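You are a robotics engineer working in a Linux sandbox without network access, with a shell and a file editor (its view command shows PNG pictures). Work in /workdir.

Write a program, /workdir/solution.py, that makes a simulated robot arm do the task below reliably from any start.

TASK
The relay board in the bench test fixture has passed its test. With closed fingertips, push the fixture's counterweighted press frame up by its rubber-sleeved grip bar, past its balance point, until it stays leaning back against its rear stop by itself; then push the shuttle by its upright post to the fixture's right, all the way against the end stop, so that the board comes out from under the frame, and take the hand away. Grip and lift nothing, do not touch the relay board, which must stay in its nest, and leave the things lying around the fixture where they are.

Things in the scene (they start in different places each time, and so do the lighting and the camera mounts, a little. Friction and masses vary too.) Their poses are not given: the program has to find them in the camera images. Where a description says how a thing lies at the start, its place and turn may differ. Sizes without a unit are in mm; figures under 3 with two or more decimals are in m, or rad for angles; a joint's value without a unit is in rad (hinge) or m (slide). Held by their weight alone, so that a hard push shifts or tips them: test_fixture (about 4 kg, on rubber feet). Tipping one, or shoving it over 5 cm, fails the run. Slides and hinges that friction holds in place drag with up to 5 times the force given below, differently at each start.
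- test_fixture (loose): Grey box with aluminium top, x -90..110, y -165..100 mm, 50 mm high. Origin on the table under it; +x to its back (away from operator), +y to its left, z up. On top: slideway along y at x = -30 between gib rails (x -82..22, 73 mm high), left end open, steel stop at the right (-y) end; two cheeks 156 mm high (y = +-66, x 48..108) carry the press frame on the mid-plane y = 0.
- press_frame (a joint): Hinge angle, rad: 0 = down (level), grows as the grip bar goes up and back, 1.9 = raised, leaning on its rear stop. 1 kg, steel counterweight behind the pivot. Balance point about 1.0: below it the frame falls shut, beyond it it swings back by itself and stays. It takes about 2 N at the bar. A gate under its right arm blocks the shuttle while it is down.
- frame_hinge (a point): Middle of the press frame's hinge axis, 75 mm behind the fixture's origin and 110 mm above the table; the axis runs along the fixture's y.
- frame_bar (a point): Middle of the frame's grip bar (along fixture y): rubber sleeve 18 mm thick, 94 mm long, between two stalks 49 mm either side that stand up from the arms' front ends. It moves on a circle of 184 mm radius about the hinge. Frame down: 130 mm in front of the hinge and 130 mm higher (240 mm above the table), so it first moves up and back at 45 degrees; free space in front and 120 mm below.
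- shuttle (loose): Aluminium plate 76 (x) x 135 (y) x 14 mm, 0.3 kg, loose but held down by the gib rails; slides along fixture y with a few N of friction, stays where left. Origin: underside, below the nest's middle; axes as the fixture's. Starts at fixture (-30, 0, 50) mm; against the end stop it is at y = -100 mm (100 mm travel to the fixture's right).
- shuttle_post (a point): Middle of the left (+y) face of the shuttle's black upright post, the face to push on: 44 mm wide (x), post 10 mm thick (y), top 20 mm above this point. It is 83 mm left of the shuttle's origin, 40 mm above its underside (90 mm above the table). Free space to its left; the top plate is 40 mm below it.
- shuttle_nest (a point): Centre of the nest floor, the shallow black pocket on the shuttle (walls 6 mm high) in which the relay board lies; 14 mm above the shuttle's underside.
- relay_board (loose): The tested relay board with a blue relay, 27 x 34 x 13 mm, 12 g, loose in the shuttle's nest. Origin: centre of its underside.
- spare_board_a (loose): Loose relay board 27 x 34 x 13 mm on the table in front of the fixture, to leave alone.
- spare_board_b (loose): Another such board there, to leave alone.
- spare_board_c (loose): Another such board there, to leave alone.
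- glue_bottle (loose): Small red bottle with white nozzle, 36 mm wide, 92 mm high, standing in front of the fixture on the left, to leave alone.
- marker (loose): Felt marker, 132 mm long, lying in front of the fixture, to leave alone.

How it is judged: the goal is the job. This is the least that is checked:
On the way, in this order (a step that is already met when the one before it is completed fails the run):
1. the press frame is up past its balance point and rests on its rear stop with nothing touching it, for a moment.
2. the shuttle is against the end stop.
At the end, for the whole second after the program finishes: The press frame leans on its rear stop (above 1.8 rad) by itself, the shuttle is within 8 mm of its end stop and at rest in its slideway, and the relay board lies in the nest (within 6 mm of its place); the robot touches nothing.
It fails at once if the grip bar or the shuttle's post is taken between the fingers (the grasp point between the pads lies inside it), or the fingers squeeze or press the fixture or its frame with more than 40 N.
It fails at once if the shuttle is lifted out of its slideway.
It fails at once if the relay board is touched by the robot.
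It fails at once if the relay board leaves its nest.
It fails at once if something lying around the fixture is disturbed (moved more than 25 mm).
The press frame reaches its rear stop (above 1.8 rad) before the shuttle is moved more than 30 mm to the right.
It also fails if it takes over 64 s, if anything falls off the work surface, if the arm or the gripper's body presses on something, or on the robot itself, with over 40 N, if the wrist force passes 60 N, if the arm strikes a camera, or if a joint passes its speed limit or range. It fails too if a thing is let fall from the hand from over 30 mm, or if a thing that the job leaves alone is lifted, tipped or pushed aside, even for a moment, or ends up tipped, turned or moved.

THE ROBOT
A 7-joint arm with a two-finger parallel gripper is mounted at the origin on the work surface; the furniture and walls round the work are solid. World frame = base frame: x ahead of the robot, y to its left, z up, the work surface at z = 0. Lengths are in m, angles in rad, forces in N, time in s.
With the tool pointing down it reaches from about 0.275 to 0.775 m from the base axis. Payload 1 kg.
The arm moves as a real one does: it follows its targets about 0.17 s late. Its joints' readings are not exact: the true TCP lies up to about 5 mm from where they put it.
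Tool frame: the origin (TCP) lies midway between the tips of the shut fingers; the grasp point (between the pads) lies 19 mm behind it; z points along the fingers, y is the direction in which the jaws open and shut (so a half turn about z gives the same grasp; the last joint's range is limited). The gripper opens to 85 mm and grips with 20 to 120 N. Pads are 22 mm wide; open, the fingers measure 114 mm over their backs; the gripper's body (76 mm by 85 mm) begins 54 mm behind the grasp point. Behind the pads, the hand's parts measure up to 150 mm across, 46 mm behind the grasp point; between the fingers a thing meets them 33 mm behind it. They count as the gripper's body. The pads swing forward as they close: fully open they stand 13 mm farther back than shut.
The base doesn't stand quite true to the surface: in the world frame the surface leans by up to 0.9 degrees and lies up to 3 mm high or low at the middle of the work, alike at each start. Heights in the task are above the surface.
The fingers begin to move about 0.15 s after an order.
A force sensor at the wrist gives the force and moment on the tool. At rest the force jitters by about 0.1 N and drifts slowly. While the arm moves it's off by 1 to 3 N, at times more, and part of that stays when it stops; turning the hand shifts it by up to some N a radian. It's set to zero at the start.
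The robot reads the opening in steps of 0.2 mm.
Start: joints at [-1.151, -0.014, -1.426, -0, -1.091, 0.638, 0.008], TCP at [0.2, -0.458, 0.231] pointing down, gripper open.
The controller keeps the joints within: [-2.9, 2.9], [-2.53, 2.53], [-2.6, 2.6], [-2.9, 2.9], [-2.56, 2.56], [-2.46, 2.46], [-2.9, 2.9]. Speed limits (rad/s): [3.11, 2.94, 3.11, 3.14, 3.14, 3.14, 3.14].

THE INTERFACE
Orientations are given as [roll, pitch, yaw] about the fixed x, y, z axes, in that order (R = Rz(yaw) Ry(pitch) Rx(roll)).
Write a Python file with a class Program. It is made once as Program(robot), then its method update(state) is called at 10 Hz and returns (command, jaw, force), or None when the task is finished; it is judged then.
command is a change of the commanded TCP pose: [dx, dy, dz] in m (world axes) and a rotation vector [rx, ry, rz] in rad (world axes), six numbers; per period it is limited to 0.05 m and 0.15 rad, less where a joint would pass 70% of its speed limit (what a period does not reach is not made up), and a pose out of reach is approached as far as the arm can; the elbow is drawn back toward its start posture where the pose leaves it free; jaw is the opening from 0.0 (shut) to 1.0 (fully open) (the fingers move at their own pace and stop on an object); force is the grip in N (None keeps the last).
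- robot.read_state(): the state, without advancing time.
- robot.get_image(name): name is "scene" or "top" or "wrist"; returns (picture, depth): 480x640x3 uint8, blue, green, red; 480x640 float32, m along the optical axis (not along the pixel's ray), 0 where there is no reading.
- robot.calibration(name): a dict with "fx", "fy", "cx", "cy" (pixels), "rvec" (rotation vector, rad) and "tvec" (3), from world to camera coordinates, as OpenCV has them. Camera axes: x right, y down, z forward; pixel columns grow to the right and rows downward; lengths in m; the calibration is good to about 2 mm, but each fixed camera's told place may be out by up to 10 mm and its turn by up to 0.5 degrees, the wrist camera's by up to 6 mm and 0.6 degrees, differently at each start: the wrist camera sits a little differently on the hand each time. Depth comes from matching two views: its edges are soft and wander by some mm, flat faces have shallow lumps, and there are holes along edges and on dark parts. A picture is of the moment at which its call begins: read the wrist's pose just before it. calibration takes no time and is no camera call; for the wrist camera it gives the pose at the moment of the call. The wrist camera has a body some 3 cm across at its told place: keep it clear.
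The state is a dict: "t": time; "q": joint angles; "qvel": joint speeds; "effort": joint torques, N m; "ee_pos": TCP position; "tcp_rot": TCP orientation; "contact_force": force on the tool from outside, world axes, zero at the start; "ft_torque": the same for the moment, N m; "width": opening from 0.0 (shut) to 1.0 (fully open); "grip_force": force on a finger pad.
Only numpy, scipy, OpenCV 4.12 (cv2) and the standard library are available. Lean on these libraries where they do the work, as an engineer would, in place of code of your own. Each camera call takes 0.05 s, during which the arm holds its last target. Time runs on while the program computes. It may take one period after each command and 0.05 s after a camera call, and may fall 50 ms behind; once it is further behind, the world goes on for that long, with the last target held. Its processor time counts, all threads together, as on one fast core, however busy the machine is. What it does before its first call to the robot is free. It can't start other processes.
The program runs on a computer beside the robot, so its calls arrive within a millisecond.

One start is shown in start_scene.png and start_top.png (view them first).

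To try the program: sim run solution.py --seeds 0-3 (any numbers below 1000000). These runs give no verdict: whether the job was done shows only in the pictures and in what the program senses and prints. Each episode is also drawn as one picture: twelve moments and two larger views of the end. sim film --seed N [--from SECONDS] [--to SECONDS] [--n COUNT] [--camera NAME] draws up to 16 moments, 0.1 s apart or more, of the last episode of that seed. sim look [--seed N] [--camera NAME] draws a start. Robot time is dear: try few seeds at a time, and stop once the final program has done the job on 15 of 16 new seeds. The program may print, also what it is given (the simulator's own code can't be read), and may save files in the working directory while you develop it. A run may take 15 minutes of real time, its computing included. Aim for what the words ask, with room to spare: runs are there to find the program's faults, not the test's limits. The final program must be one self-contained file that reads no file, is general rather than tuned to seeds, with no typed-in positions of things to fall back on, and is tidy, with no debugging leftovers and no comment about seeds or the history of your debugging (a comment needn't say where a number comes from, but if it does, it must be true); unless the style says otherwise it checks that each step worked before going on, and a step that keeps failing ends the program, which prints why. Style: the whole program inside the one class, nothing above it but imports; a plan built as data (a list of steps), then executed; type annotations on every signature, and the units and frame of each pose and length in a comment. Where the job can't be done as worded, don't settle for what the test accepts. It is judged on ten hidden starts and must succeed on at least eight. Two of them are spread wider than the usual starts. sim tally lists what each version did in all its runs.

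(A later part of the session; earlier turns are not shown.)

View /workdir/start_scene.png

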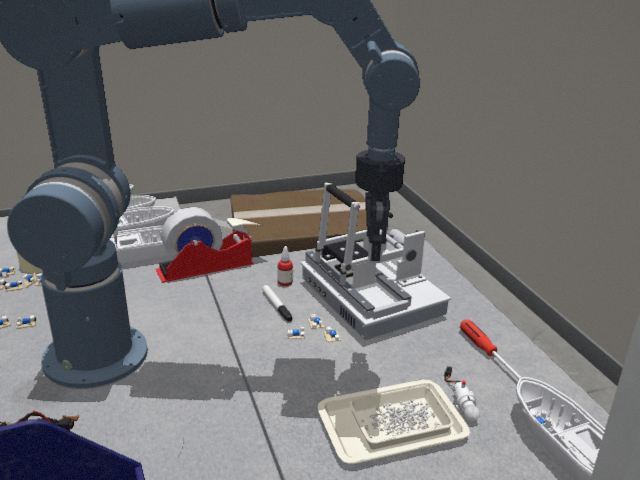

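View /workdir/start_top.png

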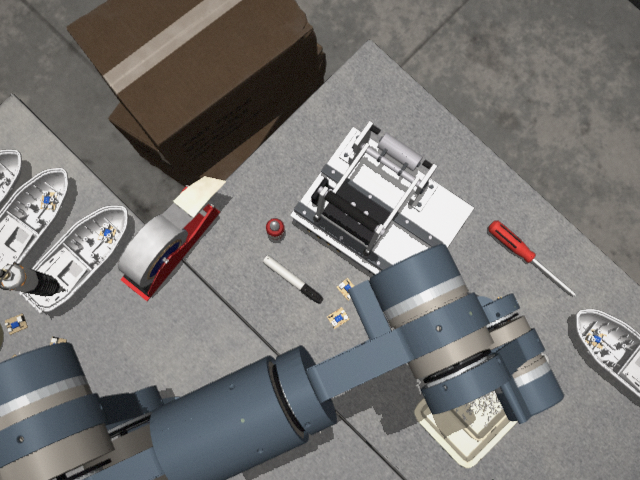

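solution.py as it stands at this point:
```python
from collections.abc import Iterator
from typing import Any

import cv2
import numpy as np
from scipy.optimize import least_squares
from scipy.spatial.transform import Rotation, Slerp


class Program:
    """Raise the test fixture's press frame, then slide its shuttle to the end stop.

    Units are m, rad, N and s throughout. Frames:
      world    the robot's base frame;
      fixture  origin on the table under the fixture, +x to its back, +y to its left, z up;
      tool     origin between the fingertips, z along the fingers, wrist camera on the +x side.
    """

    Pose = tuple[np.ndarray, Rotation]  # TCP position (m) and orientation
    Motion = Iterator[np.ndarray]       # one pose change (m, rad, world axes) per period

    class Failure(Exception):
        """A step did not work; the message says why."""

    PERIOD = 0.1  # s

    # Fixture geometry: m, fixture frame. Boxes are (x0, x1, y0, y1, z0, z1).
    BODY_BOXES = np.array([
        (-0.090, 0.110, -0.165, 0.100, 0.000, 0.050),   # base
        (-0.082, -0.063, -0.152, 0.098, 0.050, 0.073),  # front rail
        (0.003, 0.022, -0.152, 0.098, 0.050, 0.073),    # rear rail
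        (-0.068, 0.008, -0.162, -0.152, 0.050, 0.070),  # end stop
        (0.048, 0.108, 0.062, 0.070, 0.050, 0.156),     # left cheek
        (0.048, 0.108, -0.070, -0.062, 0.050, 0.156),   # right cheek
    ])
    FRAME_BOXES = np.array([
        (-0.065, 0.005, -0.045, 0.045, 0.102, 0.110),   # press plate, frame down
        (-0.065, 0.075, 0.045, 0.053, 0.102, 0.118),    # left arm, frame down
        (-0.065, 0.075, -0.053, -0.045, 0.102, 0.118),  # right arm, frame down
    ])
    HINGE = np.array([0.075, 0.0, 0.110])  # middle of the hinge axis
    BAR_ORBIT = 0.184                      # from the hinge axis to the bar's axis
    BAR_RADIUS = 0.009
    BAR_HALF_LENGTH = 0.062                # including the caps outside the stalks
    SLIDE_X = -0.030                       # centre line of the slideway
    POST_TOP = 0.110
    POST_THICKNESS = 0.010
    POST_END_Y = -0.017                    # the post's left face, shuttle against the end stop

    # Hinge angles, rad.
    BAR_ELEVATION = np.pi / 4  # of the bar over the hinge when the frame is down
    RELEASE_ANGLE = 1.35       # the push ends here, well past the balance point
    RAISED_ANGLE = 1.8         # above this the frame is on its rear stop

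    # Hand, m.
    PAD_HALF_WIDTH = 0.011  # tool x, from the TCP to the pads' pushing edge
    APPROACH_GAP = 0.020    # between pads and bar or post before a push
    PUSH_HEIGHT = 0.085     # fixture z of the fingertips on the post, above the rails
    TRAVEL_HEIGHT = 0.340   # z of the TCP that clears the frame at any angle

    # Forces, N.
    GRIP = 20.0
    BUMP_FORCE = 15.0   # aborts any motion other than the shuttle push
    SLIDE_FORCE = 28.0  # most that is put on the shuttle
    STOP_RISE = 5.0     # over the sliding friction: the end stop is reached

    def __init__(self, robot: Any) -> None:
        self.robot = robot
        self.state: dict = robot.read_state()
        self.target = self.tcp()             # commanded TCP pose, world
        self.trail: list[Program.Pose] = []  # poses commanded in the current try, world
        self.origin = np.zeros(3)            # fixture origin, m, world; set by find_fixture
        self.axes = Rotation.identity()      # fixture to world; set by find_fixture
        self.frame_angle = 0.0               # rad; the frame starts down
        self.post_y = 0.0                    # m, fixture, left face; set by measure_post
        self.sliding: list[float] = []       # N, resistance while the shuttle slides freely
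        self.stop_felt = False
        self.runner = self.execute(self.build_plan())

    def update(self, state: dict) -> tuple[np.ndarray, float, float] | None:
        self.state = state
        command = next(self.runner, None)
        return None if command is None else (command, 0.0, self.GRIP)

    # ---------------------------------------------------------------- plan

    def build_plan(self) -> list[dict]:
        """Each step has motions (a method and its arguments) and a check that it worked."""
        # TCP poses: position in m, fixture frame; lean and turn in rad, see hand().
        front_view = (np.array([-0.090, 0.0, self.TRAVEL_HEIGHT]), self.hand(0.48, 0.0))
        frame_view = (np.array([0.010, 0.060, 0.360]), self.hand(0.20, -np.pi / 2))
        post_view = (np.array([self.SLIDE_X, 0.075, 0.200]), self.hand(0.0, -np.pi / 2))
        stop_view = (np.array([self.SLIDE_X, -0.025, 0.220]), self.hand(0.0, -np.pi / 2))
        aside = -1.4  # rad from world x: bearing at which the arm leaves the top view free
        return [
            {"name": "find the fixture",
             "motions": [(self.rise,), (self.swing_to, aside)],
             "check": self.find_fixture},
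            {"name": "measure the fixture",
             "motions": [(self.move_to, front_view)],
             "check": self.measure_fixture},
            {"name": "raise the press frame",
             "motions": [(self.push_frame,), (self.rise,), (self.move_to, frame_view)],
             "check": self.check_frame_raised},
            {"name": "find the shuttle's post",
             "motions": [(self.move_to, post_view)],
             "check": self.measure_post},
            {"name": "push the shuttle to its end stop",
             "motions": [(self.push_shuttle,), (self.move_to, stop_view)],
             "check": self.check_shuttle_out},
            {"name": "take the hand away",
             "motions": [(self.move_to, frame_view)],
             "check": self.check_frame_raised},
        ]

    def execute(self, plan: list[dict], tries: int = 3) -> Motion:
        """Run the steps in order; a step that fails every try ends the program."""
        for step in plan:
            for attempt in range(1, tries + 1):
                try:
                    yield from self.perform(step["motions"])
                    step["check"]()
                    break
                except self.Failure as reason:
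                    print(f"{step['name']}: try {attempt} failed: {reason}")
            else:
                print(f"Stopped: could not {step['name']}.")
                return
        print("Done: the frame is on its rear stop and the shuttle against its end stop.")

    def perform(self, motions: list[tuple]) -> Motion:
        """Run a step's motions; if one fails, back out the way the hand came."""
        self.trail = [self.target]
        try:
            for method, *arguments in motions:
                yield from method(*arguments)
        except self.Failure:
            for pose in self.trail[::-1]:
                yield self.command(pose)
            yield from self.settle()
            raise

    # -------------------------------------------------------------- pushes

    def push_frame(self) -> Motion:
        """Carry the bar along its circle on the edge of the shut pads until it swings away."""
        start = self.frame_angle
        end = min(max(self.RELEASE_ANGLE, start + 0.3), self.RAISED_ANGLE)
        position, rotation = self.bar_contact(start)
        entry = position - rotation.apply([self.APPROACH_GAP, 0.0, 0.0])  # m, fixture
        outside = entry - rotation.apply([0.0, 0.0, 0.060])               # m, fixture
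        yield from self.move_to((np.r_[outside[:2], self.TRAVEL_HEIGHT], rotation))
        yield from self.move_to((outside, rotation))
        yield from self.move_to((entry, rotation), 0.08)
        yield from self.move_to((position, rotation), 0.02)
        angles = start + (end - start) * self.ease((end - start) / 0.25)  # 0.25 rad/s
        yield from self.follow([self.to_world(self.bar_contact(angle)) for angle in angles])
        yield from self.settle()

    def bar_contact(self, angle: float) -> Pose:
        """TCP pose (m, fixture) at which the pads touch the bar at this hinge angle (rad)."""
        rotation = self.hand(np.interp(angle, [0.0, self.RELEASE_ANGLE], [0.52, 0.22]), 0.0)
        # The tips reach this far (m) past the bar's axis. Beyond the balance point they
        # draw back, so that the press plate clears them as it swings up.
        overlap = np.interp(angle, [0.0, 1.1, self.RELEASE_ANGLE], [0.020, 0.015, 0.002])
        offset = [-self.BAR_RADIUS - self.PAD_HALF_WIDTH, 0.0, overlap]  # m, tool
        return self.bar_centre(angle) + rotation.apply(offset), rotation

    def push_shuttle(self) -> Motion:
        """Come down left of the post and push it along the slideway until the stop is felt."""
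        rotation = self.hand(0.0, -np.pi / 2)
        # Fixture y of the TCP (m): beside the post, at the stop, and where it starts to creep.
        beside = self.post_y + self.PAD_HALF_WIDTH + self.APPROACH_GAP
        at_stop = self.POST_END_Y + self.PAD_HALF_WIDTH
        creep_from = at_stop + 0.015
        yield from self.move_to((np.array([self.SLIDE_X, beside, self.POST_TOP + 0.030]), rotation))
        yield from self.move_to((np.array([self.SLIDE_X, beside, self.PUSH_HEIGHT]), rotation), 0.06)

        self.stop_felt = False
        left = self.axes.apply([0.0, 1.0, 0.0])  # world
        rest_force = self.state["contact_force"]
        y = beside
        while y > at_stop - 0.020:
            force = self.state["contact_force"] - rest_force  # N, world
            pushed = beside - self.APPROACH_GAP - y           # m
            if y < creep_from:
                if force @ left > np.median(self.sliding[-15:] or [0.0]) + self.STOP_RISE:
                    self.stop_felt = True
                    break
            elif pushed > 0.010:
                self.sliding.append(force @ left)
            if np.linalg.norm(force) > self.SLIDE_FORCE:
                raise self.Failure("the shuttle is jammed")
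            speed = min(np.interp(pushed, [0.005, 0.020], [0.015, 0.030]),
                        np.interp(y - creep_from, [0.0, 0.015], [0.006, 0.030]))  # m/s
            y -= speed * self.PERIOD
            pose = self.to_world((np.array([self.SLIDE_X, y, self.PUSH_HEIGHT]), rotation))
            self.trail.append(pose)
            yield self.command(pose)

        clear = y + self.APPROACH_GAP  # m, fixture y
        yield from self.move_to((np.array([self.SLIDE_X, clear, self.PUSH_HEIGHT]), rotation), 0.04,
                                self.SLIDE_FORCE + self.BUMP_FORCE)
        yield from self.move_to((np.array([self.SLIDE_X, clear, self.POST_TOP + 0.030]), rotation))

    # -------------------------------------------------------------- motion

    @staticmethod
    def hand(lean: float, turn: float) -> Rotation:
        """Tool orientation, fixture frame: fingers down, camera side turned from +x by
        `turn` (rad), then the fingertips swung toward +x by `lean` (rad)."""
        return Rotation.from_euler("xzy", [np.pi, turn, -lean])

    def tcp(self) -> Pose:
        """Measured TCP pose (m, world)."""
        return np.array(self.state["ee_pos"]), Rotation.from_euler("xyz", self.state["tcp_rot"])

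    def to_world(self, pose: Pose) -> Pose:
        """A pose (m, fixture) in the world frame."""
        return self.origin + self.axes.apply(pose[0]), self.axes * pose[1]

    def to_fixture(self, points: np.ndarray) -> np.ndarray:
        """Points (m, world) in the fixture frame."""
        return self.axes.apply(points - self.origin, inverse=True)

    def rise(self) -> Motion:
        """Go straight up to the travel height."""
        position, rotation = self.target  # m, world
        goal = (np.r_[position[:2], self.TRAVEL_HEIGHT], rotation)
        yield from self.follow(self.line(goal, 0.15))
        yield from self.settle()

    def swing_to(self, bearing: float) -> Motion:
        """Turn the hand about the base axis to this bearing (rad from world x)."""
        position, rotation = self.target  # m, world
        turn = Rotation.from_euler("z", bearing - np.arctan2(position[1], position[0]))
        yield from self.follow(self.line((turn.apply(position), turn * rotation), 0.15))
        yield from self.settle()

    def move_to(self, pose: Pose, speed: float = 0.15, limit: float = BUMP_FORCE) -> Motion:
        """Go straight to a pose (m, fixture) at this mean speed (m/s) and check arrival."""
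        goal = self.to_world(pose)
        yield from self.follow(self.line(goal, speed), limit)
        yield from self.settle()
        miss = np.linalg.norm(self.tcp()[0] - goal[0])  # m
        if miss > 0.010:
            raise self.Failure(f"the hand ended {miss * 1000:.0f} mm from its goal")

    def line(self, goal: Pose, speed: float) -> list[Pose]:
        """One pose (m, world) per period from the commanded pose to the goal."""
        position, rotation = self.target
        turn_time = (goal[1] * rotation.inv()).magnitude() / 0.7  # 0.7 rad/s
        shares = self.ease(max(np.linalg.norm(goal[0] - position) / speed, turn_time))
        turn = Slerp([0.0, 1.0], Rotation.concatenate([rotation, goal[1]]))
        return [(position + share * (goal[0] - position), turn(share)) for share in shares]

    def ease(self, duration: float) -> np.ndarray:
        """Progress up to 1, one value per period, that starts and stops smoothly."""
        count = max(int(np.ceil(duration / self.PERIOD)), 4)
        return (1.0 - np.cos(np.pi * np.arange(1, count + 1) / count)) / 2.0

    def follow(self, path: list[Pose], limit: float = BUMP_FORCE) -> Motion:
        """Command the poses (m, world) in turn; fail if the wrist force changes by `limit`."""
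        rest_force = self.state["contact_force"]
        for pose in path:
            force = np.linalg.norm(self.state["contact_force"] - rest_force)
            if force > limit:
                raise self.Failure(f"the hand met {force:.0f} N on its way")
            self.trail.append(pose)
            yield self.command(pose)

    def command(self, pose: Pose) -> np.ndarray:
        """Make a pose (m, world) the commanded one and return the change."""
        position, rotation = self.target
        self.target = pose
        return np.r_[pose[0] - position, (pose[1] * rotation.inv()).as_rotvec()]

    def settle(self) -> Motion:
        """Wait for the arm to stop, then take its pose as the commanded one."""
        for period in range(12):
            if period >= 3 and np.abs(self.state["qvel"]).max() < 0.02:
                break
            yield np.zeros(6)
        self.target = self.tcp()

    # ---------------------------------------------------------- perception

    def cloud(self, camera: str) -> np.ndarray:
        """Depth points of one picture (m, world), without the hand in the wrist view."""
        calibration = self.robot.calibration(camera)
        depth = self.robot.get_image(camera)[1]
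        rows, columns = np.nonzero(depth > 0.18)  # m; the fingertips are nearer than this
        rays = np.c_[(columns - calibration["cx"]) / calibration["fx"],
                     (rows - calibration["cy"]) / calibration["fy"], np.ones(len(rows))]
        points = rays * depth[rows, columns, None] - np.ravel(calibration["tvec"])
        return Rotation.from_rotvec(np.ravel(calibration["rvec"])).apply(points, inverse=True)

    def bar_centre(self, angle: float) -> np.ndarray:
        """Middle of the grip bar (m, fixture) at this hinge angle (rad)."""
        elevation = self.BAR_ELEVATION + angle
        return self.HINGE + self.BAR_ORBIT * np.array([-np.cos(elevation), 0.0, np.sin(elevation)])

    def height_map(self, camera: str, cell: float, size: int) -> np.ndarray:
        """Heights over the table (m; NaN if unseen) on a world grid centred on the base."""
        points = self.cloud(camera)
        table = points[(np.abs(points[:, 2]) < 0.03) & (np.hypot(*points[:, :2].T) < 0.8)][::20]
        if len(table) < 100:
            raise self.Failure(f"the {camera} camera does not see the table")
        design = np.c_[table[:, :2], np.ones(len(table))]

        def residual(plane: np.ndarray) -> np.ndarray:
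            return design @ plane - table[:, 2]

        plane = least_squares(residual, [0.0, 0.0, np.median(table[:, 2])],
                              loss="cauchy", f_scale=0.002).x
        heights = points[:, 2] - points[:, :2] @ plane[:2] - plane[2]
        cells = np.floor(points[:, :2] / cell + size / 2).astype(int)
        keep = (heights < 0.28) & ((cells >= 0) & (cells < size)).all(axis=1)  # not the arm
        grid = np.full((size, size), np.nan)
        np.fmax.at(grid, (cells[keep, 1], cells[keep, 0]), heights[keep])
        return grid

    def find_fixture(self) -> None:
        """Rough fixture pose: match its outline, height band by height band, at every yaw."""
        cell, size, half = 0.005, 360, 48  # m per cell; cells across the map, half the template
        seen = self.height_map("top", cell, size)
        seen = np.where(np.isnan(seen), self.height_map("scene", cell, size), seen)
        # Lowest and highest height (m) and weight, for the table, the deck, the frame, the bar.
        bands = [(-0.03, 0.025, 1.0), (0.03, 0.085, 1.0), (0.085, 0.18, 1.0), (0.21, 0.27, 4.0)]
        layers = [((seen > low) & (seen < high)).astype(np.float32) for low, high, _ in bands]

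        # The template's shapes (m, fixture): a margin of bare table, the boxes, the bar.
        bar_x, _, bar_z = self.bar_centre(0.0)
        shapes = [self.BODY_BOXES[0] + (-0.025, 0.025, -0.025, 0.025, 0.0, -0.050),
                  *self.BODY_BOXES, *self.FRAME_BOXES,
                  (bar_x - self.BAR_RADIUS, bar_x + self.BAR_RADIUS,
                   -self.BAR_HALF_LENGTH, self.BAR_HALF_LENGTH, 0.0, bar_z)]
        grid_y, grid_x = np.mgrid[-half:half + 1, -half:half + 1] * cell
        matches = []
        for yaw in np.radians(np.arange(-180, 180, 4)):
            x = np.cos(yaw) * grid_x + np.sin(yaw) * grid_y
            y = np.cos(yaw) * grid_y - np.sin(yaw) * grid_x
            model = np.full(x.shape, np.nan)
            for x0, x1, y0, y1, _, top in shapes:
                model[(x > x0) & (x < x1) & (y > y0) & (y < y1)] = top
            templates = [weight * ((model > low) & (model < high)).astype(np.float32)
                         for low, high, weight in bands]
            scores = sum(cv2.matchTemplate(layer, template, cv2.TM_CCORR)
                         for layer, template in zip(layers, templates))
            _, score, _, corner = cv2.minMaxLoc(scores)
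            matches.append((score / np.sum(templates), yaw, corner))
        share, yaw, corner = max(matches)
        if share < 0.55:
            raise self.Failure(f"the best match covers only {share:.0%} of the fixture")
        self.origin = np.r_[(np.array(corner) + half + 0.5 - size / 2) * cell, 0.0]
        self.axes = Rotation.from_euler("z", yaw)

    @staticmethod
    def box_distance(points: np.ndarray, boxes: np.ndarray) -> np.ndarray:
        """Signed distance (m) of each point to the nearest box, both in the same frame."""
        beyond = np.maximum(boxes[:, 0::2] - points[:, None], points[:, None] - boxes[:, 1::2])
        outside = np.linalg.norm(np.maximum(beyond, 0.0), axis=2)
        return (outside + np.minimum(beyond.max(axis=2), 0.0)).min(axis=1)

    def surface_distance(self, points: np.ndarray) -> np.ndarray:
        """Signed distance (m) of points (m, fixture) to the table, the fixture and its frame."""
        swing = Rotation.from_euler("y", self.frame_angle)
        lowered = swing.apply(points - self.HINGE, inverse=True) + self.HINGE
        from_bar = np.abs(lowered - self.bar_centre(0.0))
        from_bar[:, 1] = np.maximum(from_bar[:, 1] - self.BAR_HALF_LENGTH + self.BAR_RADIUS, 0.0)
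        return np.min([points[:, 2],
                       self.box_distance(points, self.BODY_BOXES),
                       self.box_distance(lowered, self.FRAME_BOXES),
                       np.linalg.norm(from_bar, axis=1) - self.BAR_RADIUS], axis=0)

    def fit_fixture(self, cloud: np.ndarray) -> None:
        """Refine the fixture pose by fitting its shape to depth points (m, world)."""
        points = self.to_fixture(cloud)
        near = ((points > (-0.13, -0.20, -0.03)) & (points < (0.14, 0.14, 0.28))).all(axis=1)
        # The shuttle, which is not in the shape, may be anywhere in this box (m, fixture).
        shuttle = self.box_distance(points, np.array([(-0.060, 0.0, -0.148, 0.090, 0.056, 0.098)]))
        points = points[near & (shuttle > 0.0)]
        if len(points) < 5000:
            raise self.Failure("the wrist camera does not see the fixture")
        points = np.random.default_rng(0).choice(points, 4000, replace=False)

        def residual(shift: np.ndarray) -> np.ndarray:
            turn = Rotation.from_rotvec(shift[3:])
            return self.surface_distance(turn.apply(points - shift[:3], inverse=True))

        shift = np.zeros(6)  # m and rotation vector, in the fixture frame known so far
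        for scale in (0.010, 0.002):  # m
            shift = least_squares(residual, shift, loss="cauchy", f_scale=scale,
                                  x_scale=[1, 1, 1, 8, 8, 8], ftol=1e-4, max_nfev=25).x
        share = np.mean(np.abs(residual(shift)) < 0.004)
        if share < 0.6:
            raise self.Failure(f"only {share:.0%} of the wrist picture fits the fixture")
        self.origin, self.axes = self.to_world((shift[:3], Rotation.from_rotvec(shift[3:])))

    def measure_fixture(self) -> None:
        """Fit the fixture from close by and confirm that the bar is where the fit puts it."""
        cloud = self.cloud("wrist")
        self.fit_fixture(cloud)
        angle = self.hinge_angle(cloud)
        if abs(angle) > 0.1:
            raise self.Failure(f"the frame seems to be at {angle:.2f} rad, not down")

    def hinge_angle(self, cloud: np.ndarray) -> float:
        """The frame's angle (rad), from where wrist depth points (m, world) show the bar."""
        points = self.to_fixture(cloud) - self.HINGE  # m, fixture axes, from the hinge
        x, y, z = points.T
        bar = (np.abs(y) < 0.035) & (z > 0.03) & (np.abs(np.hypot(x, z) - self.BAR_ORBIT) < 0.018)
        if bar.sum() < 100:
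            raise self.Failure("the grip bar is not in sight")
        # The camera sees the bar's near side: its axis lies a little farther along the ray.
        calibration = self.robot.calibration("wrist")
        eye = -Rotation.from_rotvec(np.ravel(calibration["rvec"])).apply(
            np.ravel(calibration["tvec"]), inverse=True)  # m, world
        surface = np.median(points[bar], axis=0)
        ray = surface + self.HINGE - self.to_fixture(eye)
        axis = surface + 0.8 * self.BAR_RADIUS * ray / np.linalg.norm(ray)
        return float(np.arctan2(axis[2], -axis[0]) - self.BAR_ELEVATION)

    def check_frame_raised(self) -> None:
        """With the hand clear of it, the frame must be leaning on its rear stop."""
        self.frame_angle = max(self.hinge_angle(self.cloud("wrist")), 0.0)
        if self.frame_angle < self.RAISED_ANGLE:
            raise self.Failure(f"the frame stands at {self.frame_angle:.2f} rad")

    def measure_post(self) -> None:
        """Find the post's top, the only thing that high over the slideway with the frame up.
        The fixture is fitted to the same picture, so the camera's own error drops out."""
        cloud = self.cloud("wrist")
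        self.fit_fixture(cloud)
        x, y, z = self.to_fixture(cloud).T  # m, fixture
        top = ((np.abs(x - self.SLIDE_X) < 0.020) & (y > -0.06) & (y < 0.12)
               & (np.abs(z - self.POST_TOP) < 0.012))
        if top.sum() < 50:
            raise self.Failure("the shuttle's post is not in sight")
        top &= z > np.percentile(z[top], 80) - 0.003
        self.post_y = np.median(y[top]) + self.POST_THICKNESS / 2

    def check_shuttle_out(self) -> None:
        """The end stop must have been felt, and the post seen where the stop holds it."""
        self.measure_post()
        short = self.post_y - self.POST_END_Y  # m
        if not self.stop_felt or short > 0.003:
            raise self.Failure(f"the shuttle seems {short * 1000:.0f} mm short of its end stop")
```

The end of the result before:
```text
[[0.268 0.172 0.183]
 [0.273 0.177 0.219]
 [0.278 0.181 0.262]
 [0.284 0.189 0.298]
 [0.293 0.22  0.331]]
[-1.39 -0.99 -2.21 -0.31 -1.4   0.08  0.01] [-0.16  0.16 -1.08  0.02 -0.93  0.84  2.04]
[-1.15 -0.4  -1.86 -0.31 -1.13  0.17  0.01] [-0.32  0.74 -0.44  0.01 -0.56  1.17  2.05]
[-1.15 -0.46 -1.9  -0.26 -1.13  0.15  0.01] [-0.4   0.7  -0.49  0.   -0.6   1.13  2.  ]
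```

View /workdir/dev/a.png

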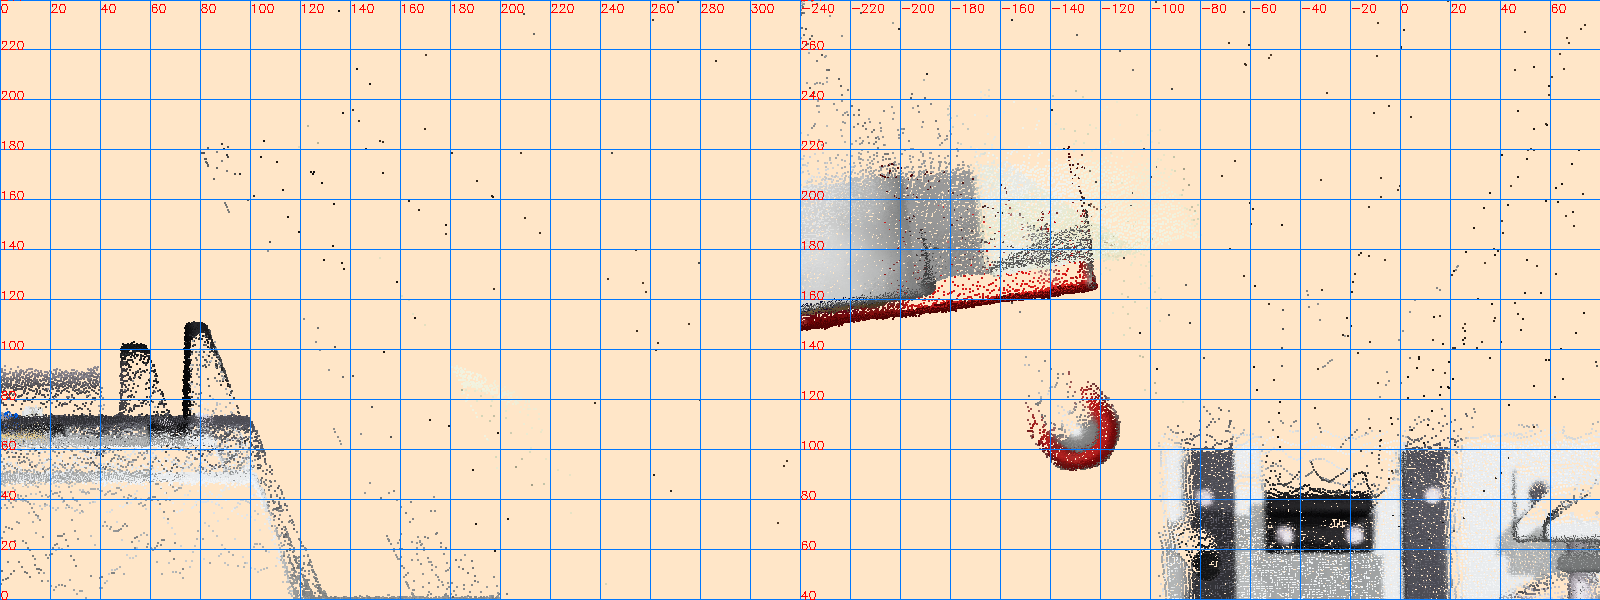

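```bash
cd /workdir; cat > dev/ed3.py <<'E'
s=open('solution.py').read()
def rep(a,b):
    global s
    assert s.count(a)==1,a
    s=s.replace(a,b)
rep("# most that is put on the shuttle","# aborts the shuttle push")
rep('''        yield from self.move_to((np.array([self.SLIDE_X, beside, self.POST_TOP + 0.030]), rotation))
        yield from self.move_to((np.array([self.SLIDE_X, beside, self.PUSH_HEIGHT]), rotation), 0.06)
''','''        over_post = self.POST_TOP + 0.030  # m, fixture z
        yield from self.move_to(self.over_slideway(beside, over_post))
        yield from self.move_to(self.over_slideway(beside, self.PUSH_HEIGHT), 0.06)
''')
rep('''        rotation = self.hand(0.0, -np.pi / 2)
''','')
rep("self.to_world((np.array([self.SLIDE_X, y, self.PUSH_HEIGHT]), rotation))","self.to_world(self.over_slideway(y, self.PUSH_HEIGHT))")
rep('''        yield from self.move_to((np.array([self.SLIDE_X, clear, self.PUSH_HEIGHT]), rotation), 0.04,
                                self.SLIDE_FORCE + self.BUMP_FORCE)
        yield from self.move_to((np.array([self.SLIDE_X, clear, self.POST_TOP + 0.030]), rotation))
''','''        unloading = self.SLIDE_FORCE + self.BUMP_FORCE  # N; the push's force falls away
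        yield from self.move_to(self.over_slideway(clear, self.PUSH_HEIGHT), 0.04, unloading)
        yield from self.move_to(self.over_slideway(clear, over_post))

    def over_slideway(self, y: float, z: float) -> Pose:
        """TCP pose (m, fixture) on the slideway's centre line, fingers down, camera to -y."""
        return np.array([self.SLIDE_X, y, z]), self.hand(0.0, -np.pi / 2)
''')
rep("(np.array([self.SLIDE_X, 0.075, 0.200]), self.hand(0.0, -np.pi / 2))","self.over_slideway(0.075, 0.200)")
rep("(np.array([self.SLIDE_X, -0.025, 0.220]), self.hand(0.0, -np.pi / 2))","self.over_slideway(-0.025, 0.220)")
rep('''print("Done: the frame is on its rear stop and the shuttle against its end stop.")''','''print(f"Done: frame at {self.frame_angle:.2f} rad, shuttle against its end stop "
              f"(post seen at y = {self.post_y * 1000:.0f} mm).")''')
rep("# commanded TCP pose, world","# commanded TCP pose, m, world")
rep("in the current try, world","in the current try, m, world")
rep("position, rotation = self.bar_contact(start)\n","position, rotation = self.bar_contact(start)                      # m, fixture\n")
rep("        points = self.cloud(camera)\n","        points = self.cloud(camera)  # m, world\n")
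rep("        points = self.to_fixture(cloud)\n","        points = self.to_fixture(cloud)  # m, fixture\n")
open('solution.py','w').write(s)
E
python3 dev/ed3.py; awk 'length>100' solution.py; sim run solution.py --seeds 100-107
```

```text
seed 100: ran (36.93 s, 0.38 s of it while the program computed)
  peaks (forces smoothed over 0.04 s; joint_speed as a share of its limit): {'wrist_N': 7.98, 'joint_speed': 0.36}
  printed:
    Done: frame at 1.89 rad, shuttle against its end stop (post seen at y = -20 mm).
seed 101: ran (36.88 s, 0.23 s of it while the program computed)
  peaks (forces smoothed over 0.04 s; joint_speed as a share of its limit): {'wrist_N': 7.76, 'joint_speed': 0.35}
  printed:
    Done: frame at 1.90 rad, shuttle against its end stop (post seen at y = -20 mm).
seed 102: ran (35.78 s, 0.23 s of it while the program computed)
  peaks (forces smoothed over 0.04 s; joint_speed as a share of its limit): {'wrist_N': 7.47, 'joint_speed': 0.36}
  printed:
    Done: frame at 1.90 rad, shuttle against its end stop (post seen at y = -19 mm).
seed 103: ran (36.79 s, 0.54 s of it while the program computed)
  peaks (forces smoothed over 0.04 s; joint_speed as a share of its limit): {'wrist_N': 9.77, 'joint_speed': 0.35}
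  printed:
    Done: frame at 1.90 rad, shuttle against its end stop (post seen at y = -20 mm).
seed 104: ran (36.68 s, 0.33 s of it while the program computed)
  peaks (forces smoothed over 0.04 s; joint_speed as a share of its limit): {'wrist_N': 7.46, 'joint_speed': 0.35}
  printed:
    Done: frame at 1.90 rad, shuttle against its end stop (post seen at y = -20 mm).
seed 105: ran (37.32 s, 0.37 s of it while the program computed)
  peaks (forces smoothed over 0.04 s; joint_speed as a share of its limit): {'wrist_N': 7.34, 'joint_speed': 0.35}
  printed:
    Done: frame at 1.90 rad, shuttle against its end stop (post seen at y = -20 mm).
seed 106: ran (36.74 s, 0.19 s of it while the program computed)
  peaks (forces smoothed over 0.04 s; joint_speed as a share of its limit): {'wrist_N': 7.6, 'joint_speed': 0.35}
  printed:
    Done: frame at 1.90 rad, shuttle against its end stop (post seen at y = -20 mm).
seed 107: ran (36.69 s, 0.34 s of it while the program computed)
  peaks (forces smoothed over 0.04 s; joint_speed as a share of its limit): {'wrist_N': 7.04, 'joint_speed': 0.35}
  printed:
    Done: frame at 1.90 rad, shuttle against its end stop (post seen at y = -20 mm).
seed 100 drawn, picture: /workdir/pics/film_22_100.png
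seed 101 drawn, picture: /workdir/pics/film_22_101.png
seed 102 drawn, picture: /workdir/pics/film_22_102.png
seed 103 drawn, picture: /workdir/pics/film_22_103.png
seed 104 drawn, picture: /workdir/pics/film_22_104.png
seed 105 drawn, picture: /workdir/pics/film_22_105.png
seed 106 drawn, picture: /workdir/pics/film_22_106.png
seed 107 drawn, picture: /workdir/pics/film_22_107.png
8 run
```

```bash
cd /workdir; sim run solution.py --seeds 108-115 | grep -v drawn; python3 -c "
import cv2,glob,numpy as np
for k in (0,1):
  T=[]
  for s in range(100+8*k,108+8*k):
    im=cv2.imread(glob.glob(f'pics/film_*_{s}.png')[0])
    z=lambda a:cv2.resize(a[100:205,115:255],(300,225),interpolation=cv2.INTER_CUBIC)
    T.append(np.hstack([np.vstack([z(im[:225,:300]),z(im[450:675,900:])]),im[675:1125,:560],im[675:1125,780:1080]]))
  cv2.imwrite(f'dev/e{k}.png',np.vstack([np.hstack(T[i:i+2]) for i in range(0,8,2)]))
"; sim tally
```

View /workdir/dev/e0.png

View /workdir/dev/e1.png

```text
seed 108: ran (37.12 s, 0.27 s of it while the program computed)
  peaks (forces smoothed over 0.04 s; joint_speed as a share of its limit): {'wrist_N': 6.21, 'joint_speed': 0.36}
  printed:
    Done: frame at 1.90 rad, shuttle against its end stop (post seen at y = -20 mm).
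seed 109: ran (35.63 s, 0.18 s of it while the program computed)
  peaks (forces smoothed over 0.04 s; joint_speed as a share of its limit): {'wrist_N': 8.67, 'joint_speed': 0.35}
  printed:
    Done: frame at 1.90 rad, shuttle against its end stop (post seen at y = -20 mm).
seed 110: ran (37.02 s, 0.27 s of it while the program computed)
  peaks (forces smoothed over 0.04 s; joint_speed as a share of its limit): {'wrist_N': 7.55, 'joint_speed': 0.35}
  printed:
    Done: frame at 1.90 rad, shuttle against its end stop (post seen at y = -19 mm).
seed 111: ran (36.51 s, 0.26 s of it while the program computed)
  peaks (forces smoothed over 0.04 s; joint_speed as a share of its limit): {'wrist_N': 6.72, 'joint_speed': 0.35}
  printed:
    Done: frame at 1.90 rad, shuttle against its end stop (post seen at y = -20 mm).
seed 112: ran (36.45 s, 0.3 s of it while the program computed)
  peaks (forces smoothed over 0.04 s; joint_speed as a share of its limit): {'wrist_N': 7.48, 'joint_speed': 0.36}
  printed:
    Done: frame at 1.90 rad, shuttle against its end stop (post seen at y = -20 mm).
seed 113: ran (36.74 s, 0.29 s of it while the program computed)
  peaks (forces smoothed over 0.04 s; joint_speed as a share of its limit): {'wrist_N': 8.73, 'joint_speed': 0.35}
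  printed:
    Done: frame at 1.89 rad, shuttle against its end stop (post seen at y = -20 mm).
seed 114: ran (36.76 s, 0.31 s of it while the program computed)
  peaks (forces smoothed over 0.04 s; joint_speed as a share of its limit): {'wrist_N': 6.53, 'joint_speed': 0.35}
  printed:
    Done: frame at 1.90 rad, shuttle against its end stop (post seen at y = -20 mm).
seed 115: ran (35.61 s, 0.36 s of it while the program computed)
  peaks (forces smoothed over 0.04 s; joint_speed as a share of its limit): {'wrist_N': 7.17, 'joint_speed': 0.35}
  printed:
    Done: frame at 1.90 rad, shuttle against its end stop (post seen at y = -19 mm).
8 run
version 1, dev/cap.py: 6 runs, on seeds 0-5; peak wrist force 0 N, highest fall 0 mm, largest shift of a thing to be left alone 0 mm
version 2, dev/cap2.py: 2 runs, on seeds 1-2; peak wrist force 1 N, highest fall 0 mm, largest shift of a thing to be left alone 0 mm
version 3, dev/t.py: 1 runs, on seeds 1; peak wrist force 8 N, highest fall 0 mm, largest shift of a thing to be left alone 0 mm
version 4, dev/t.py: 4 runs, on seeds 2-5; peak wrist force 8 N, highest fall 0 mm, largest shift of a thing to be left alone 0 mm
version 5, dev/f.py: 1 runs, on seeds 6; peak wrist force 7 N, highest fall 0 mm, largest shift of a thing to be left alone 0 mm
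version 6, solution.py as it stands: 16 runs, on seeds 100-115; peak wrist force 10 N, highest fall 0 mm, largest shift of a thing to be left alone 0 mm
```

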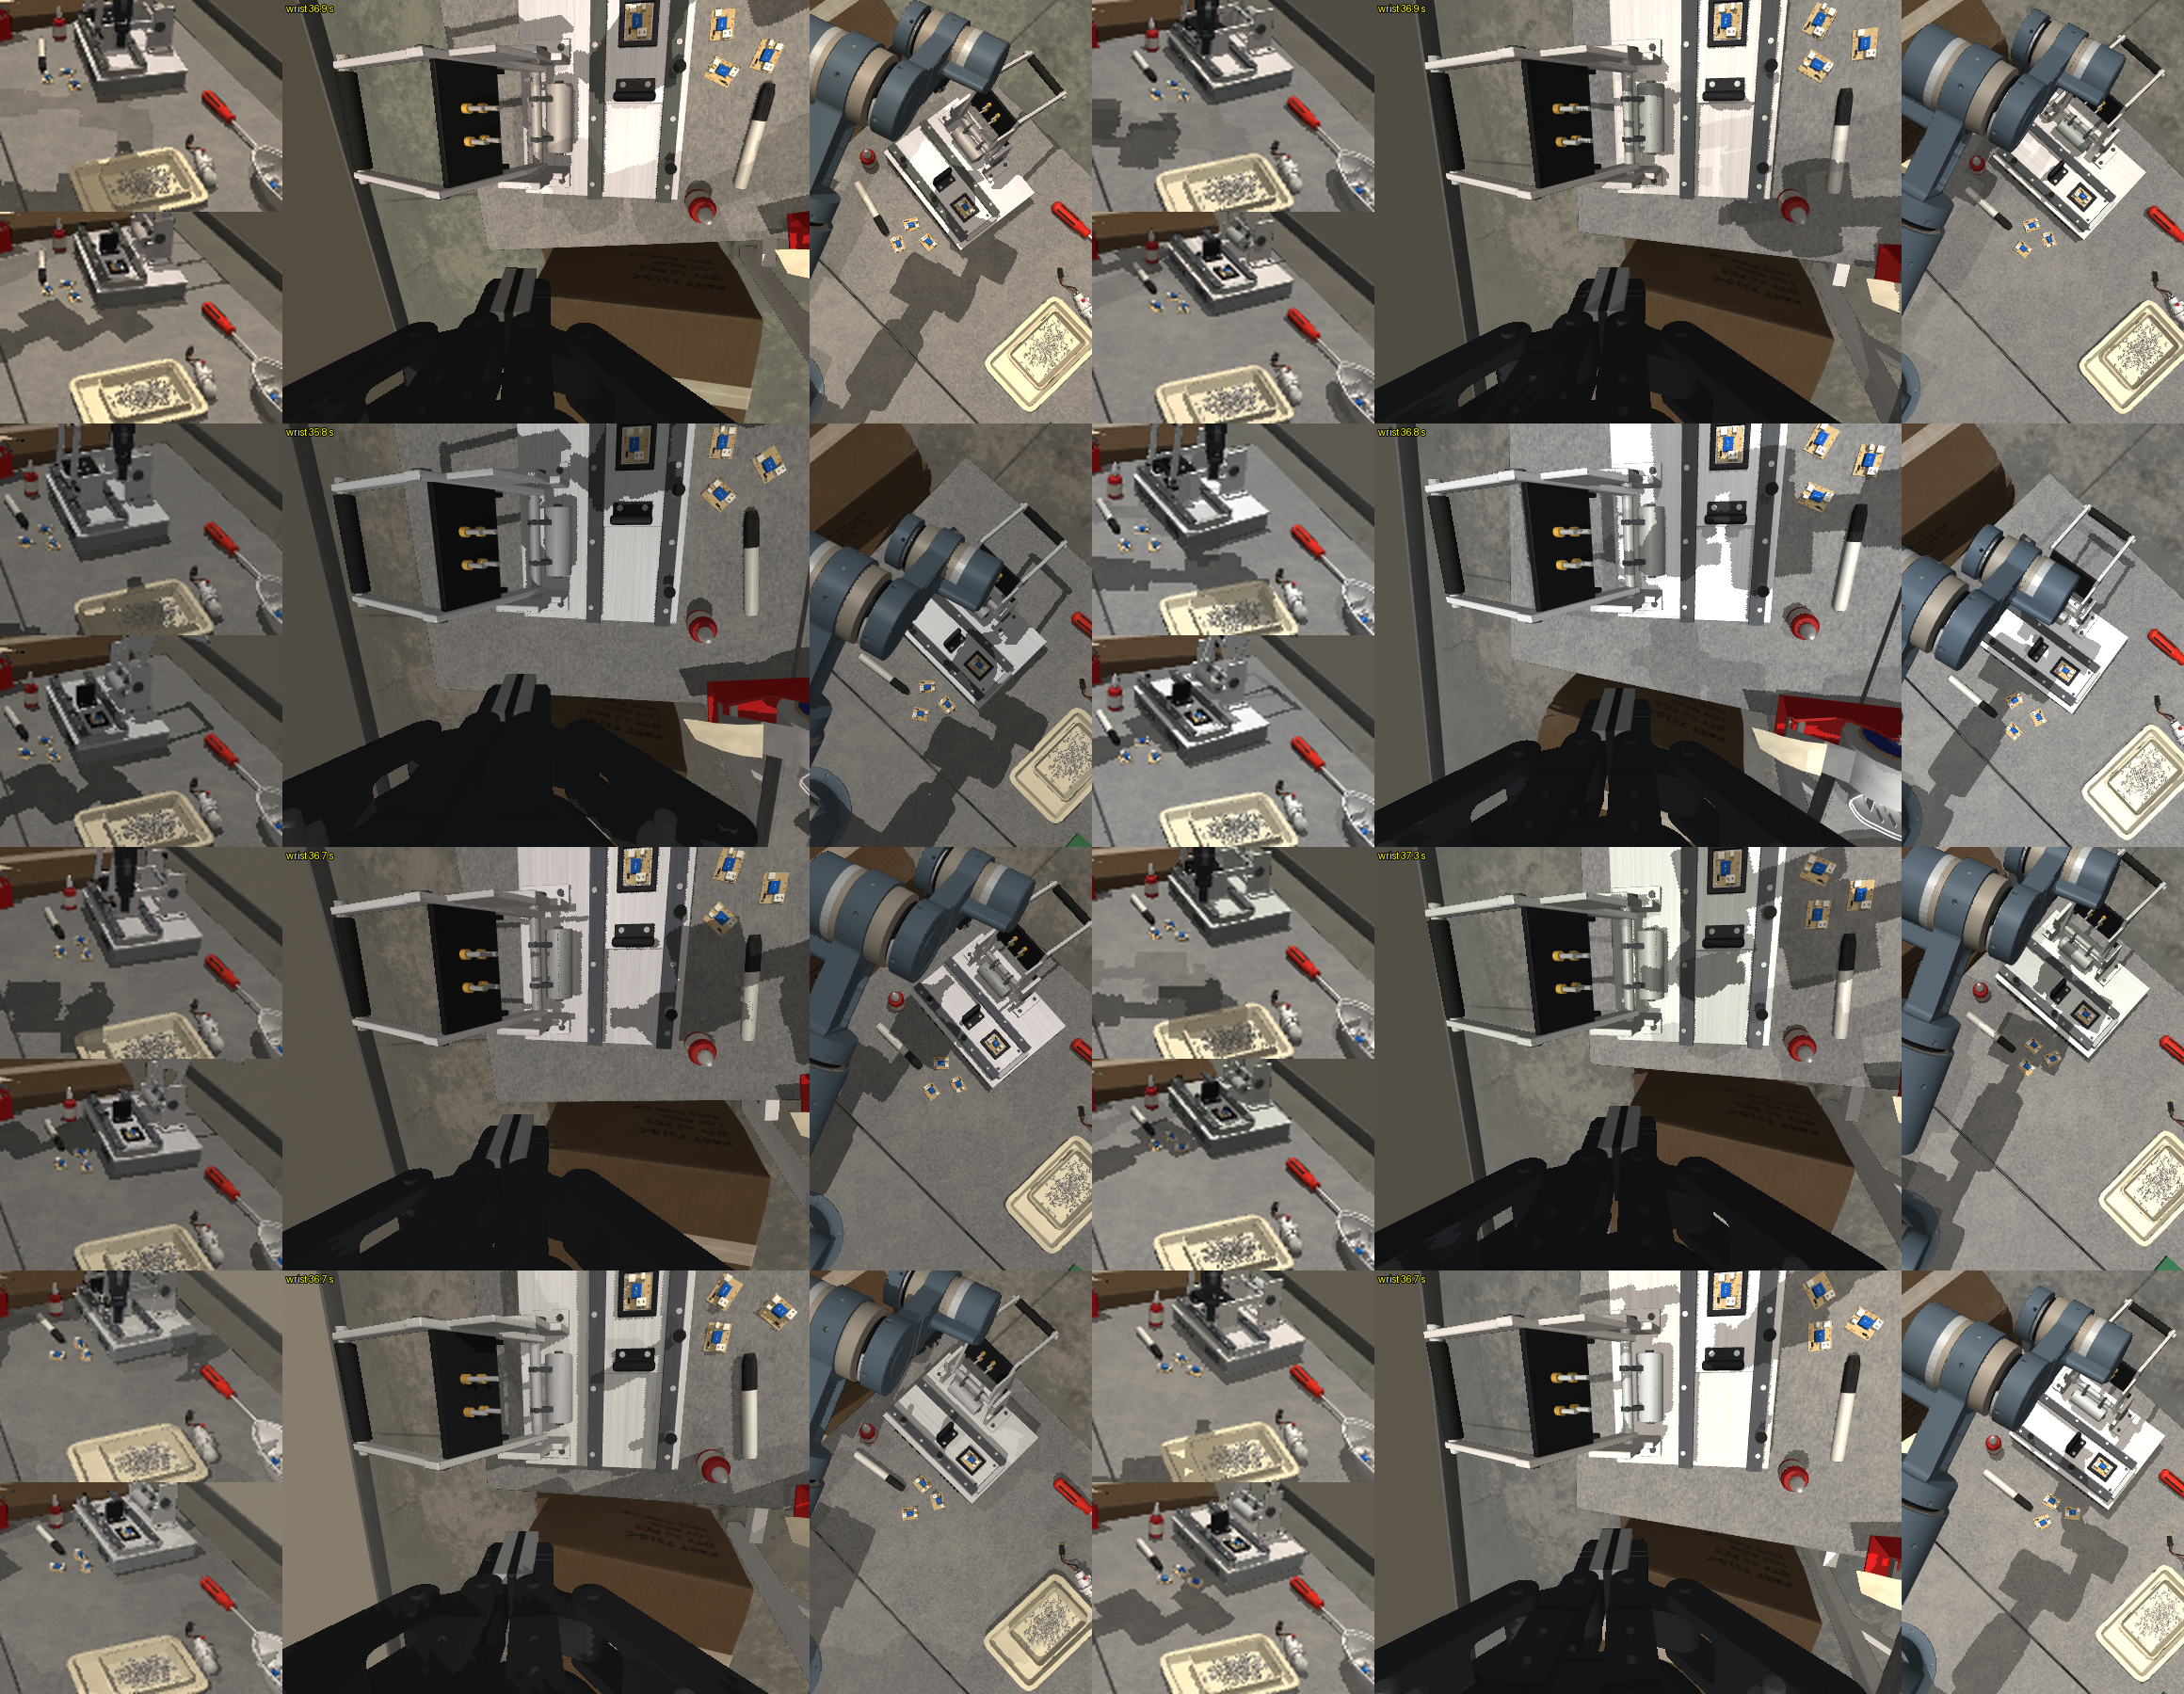

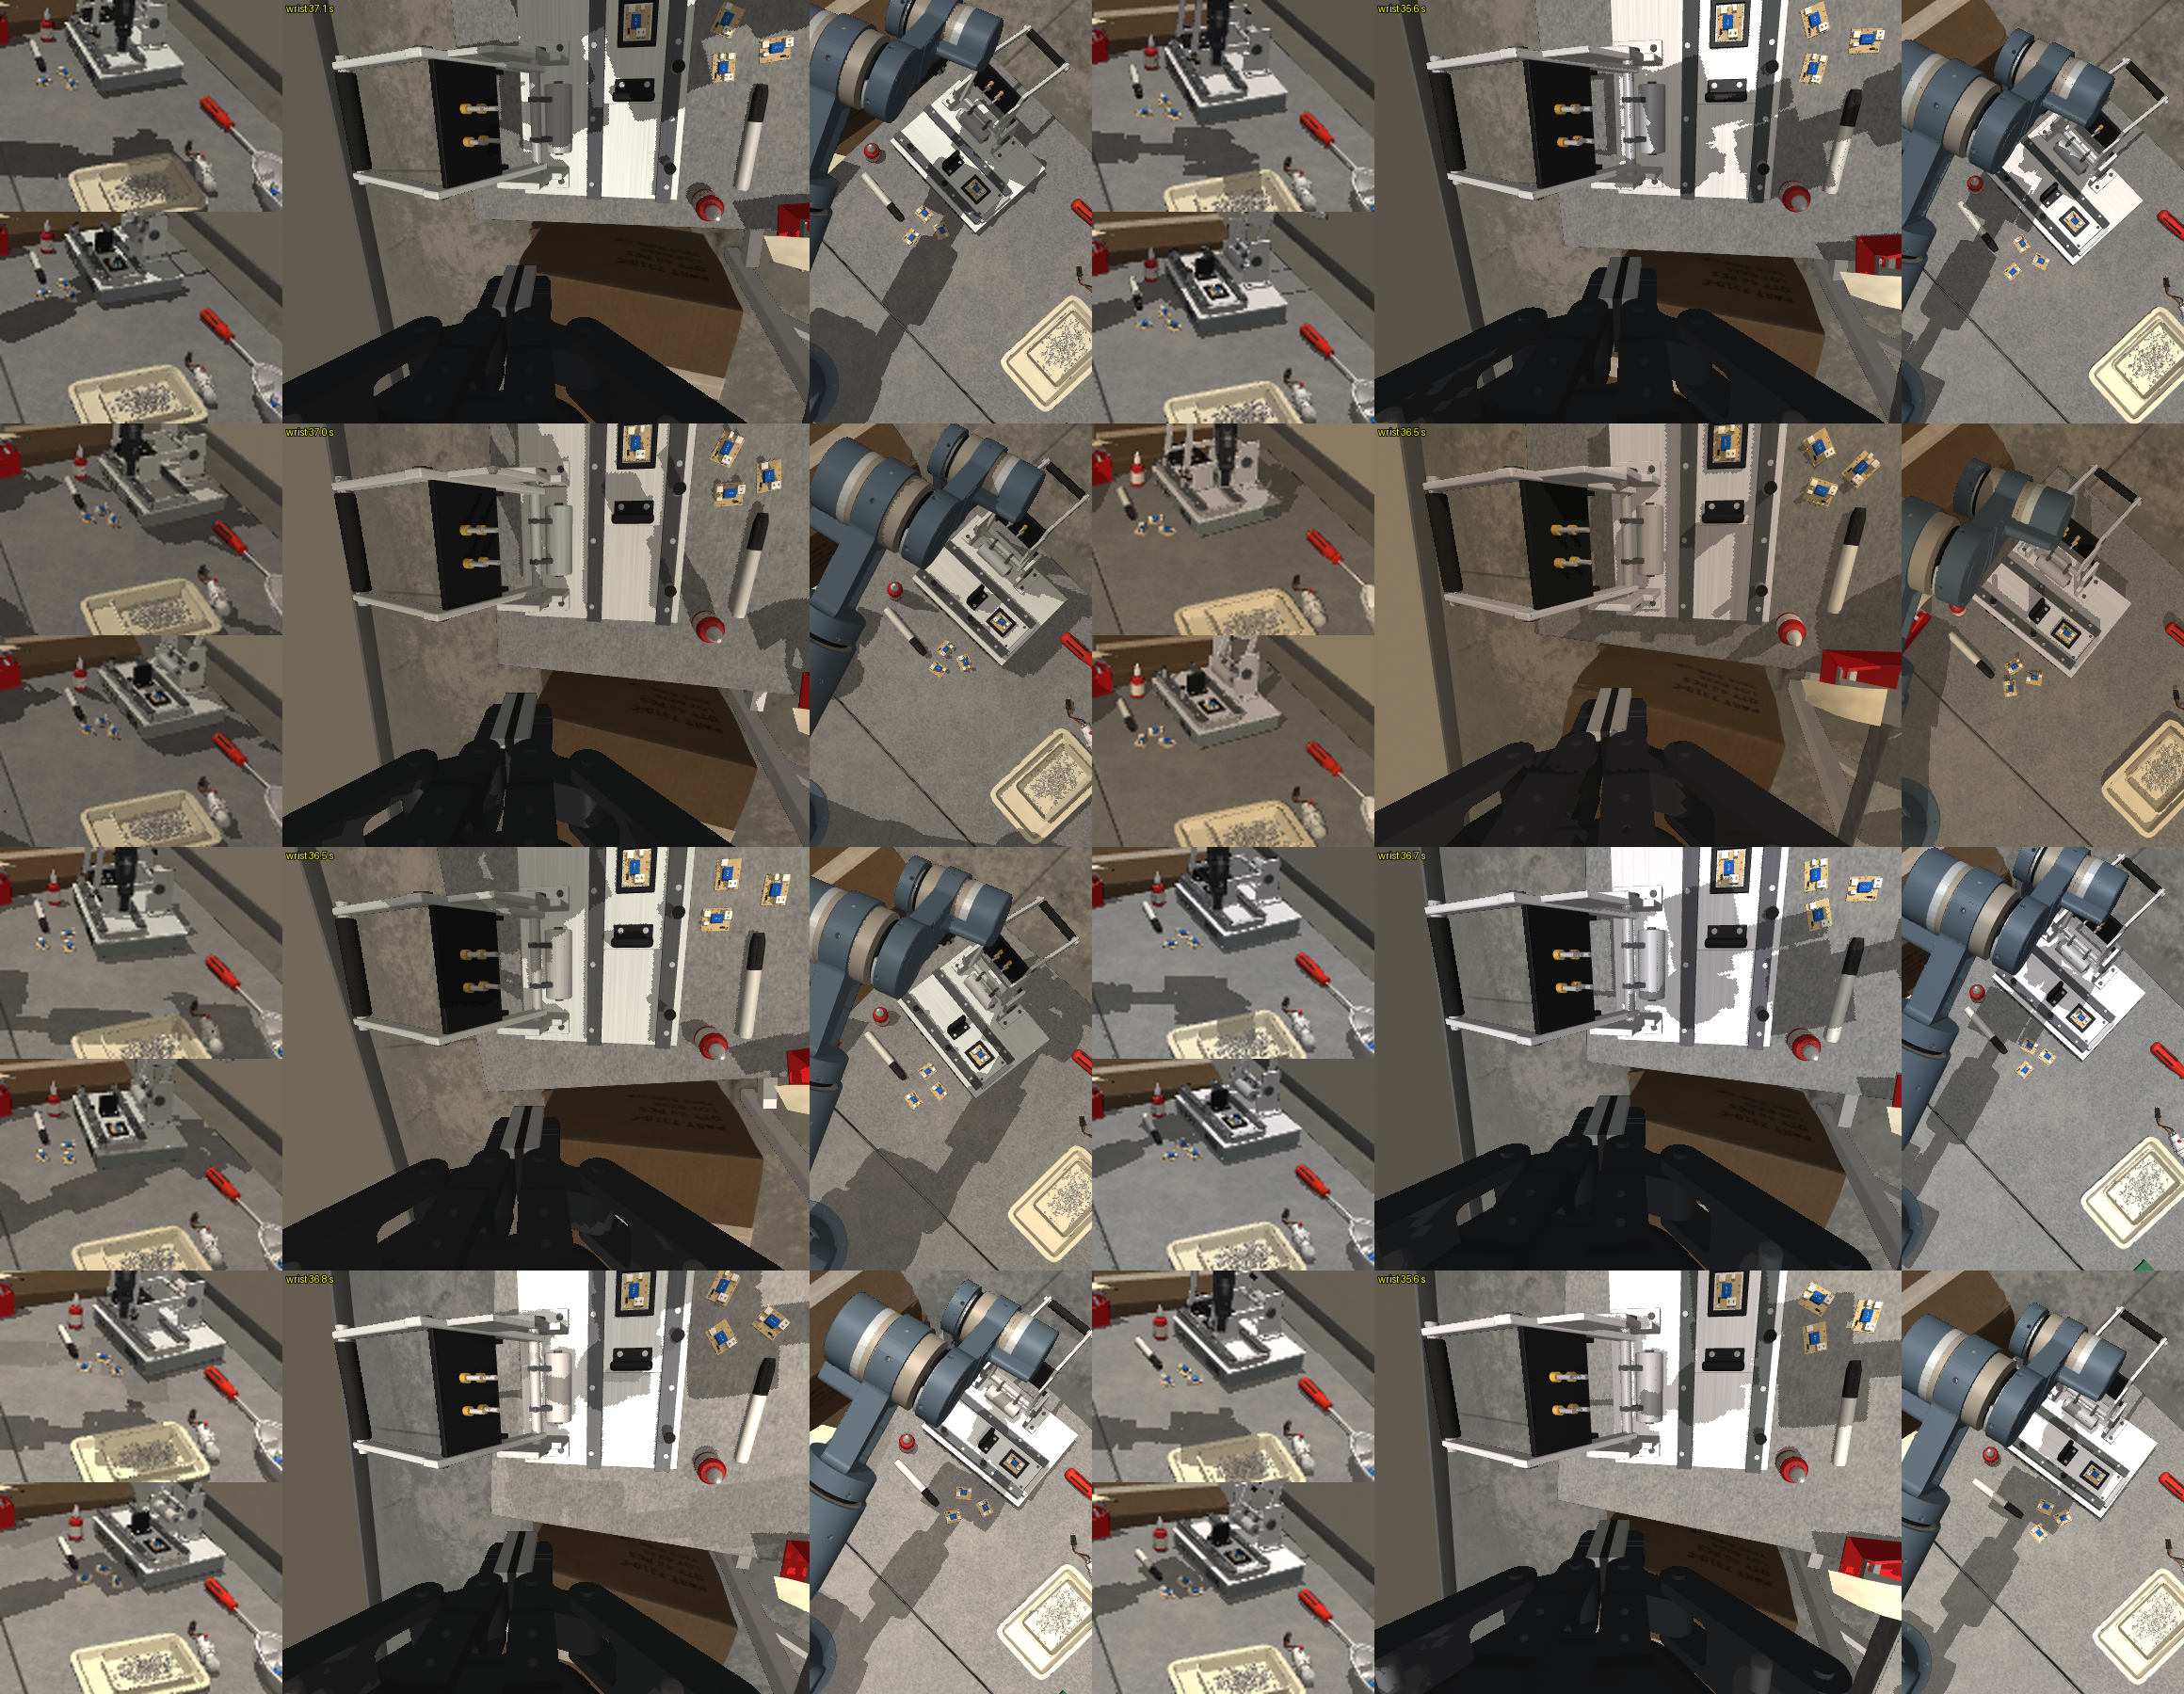

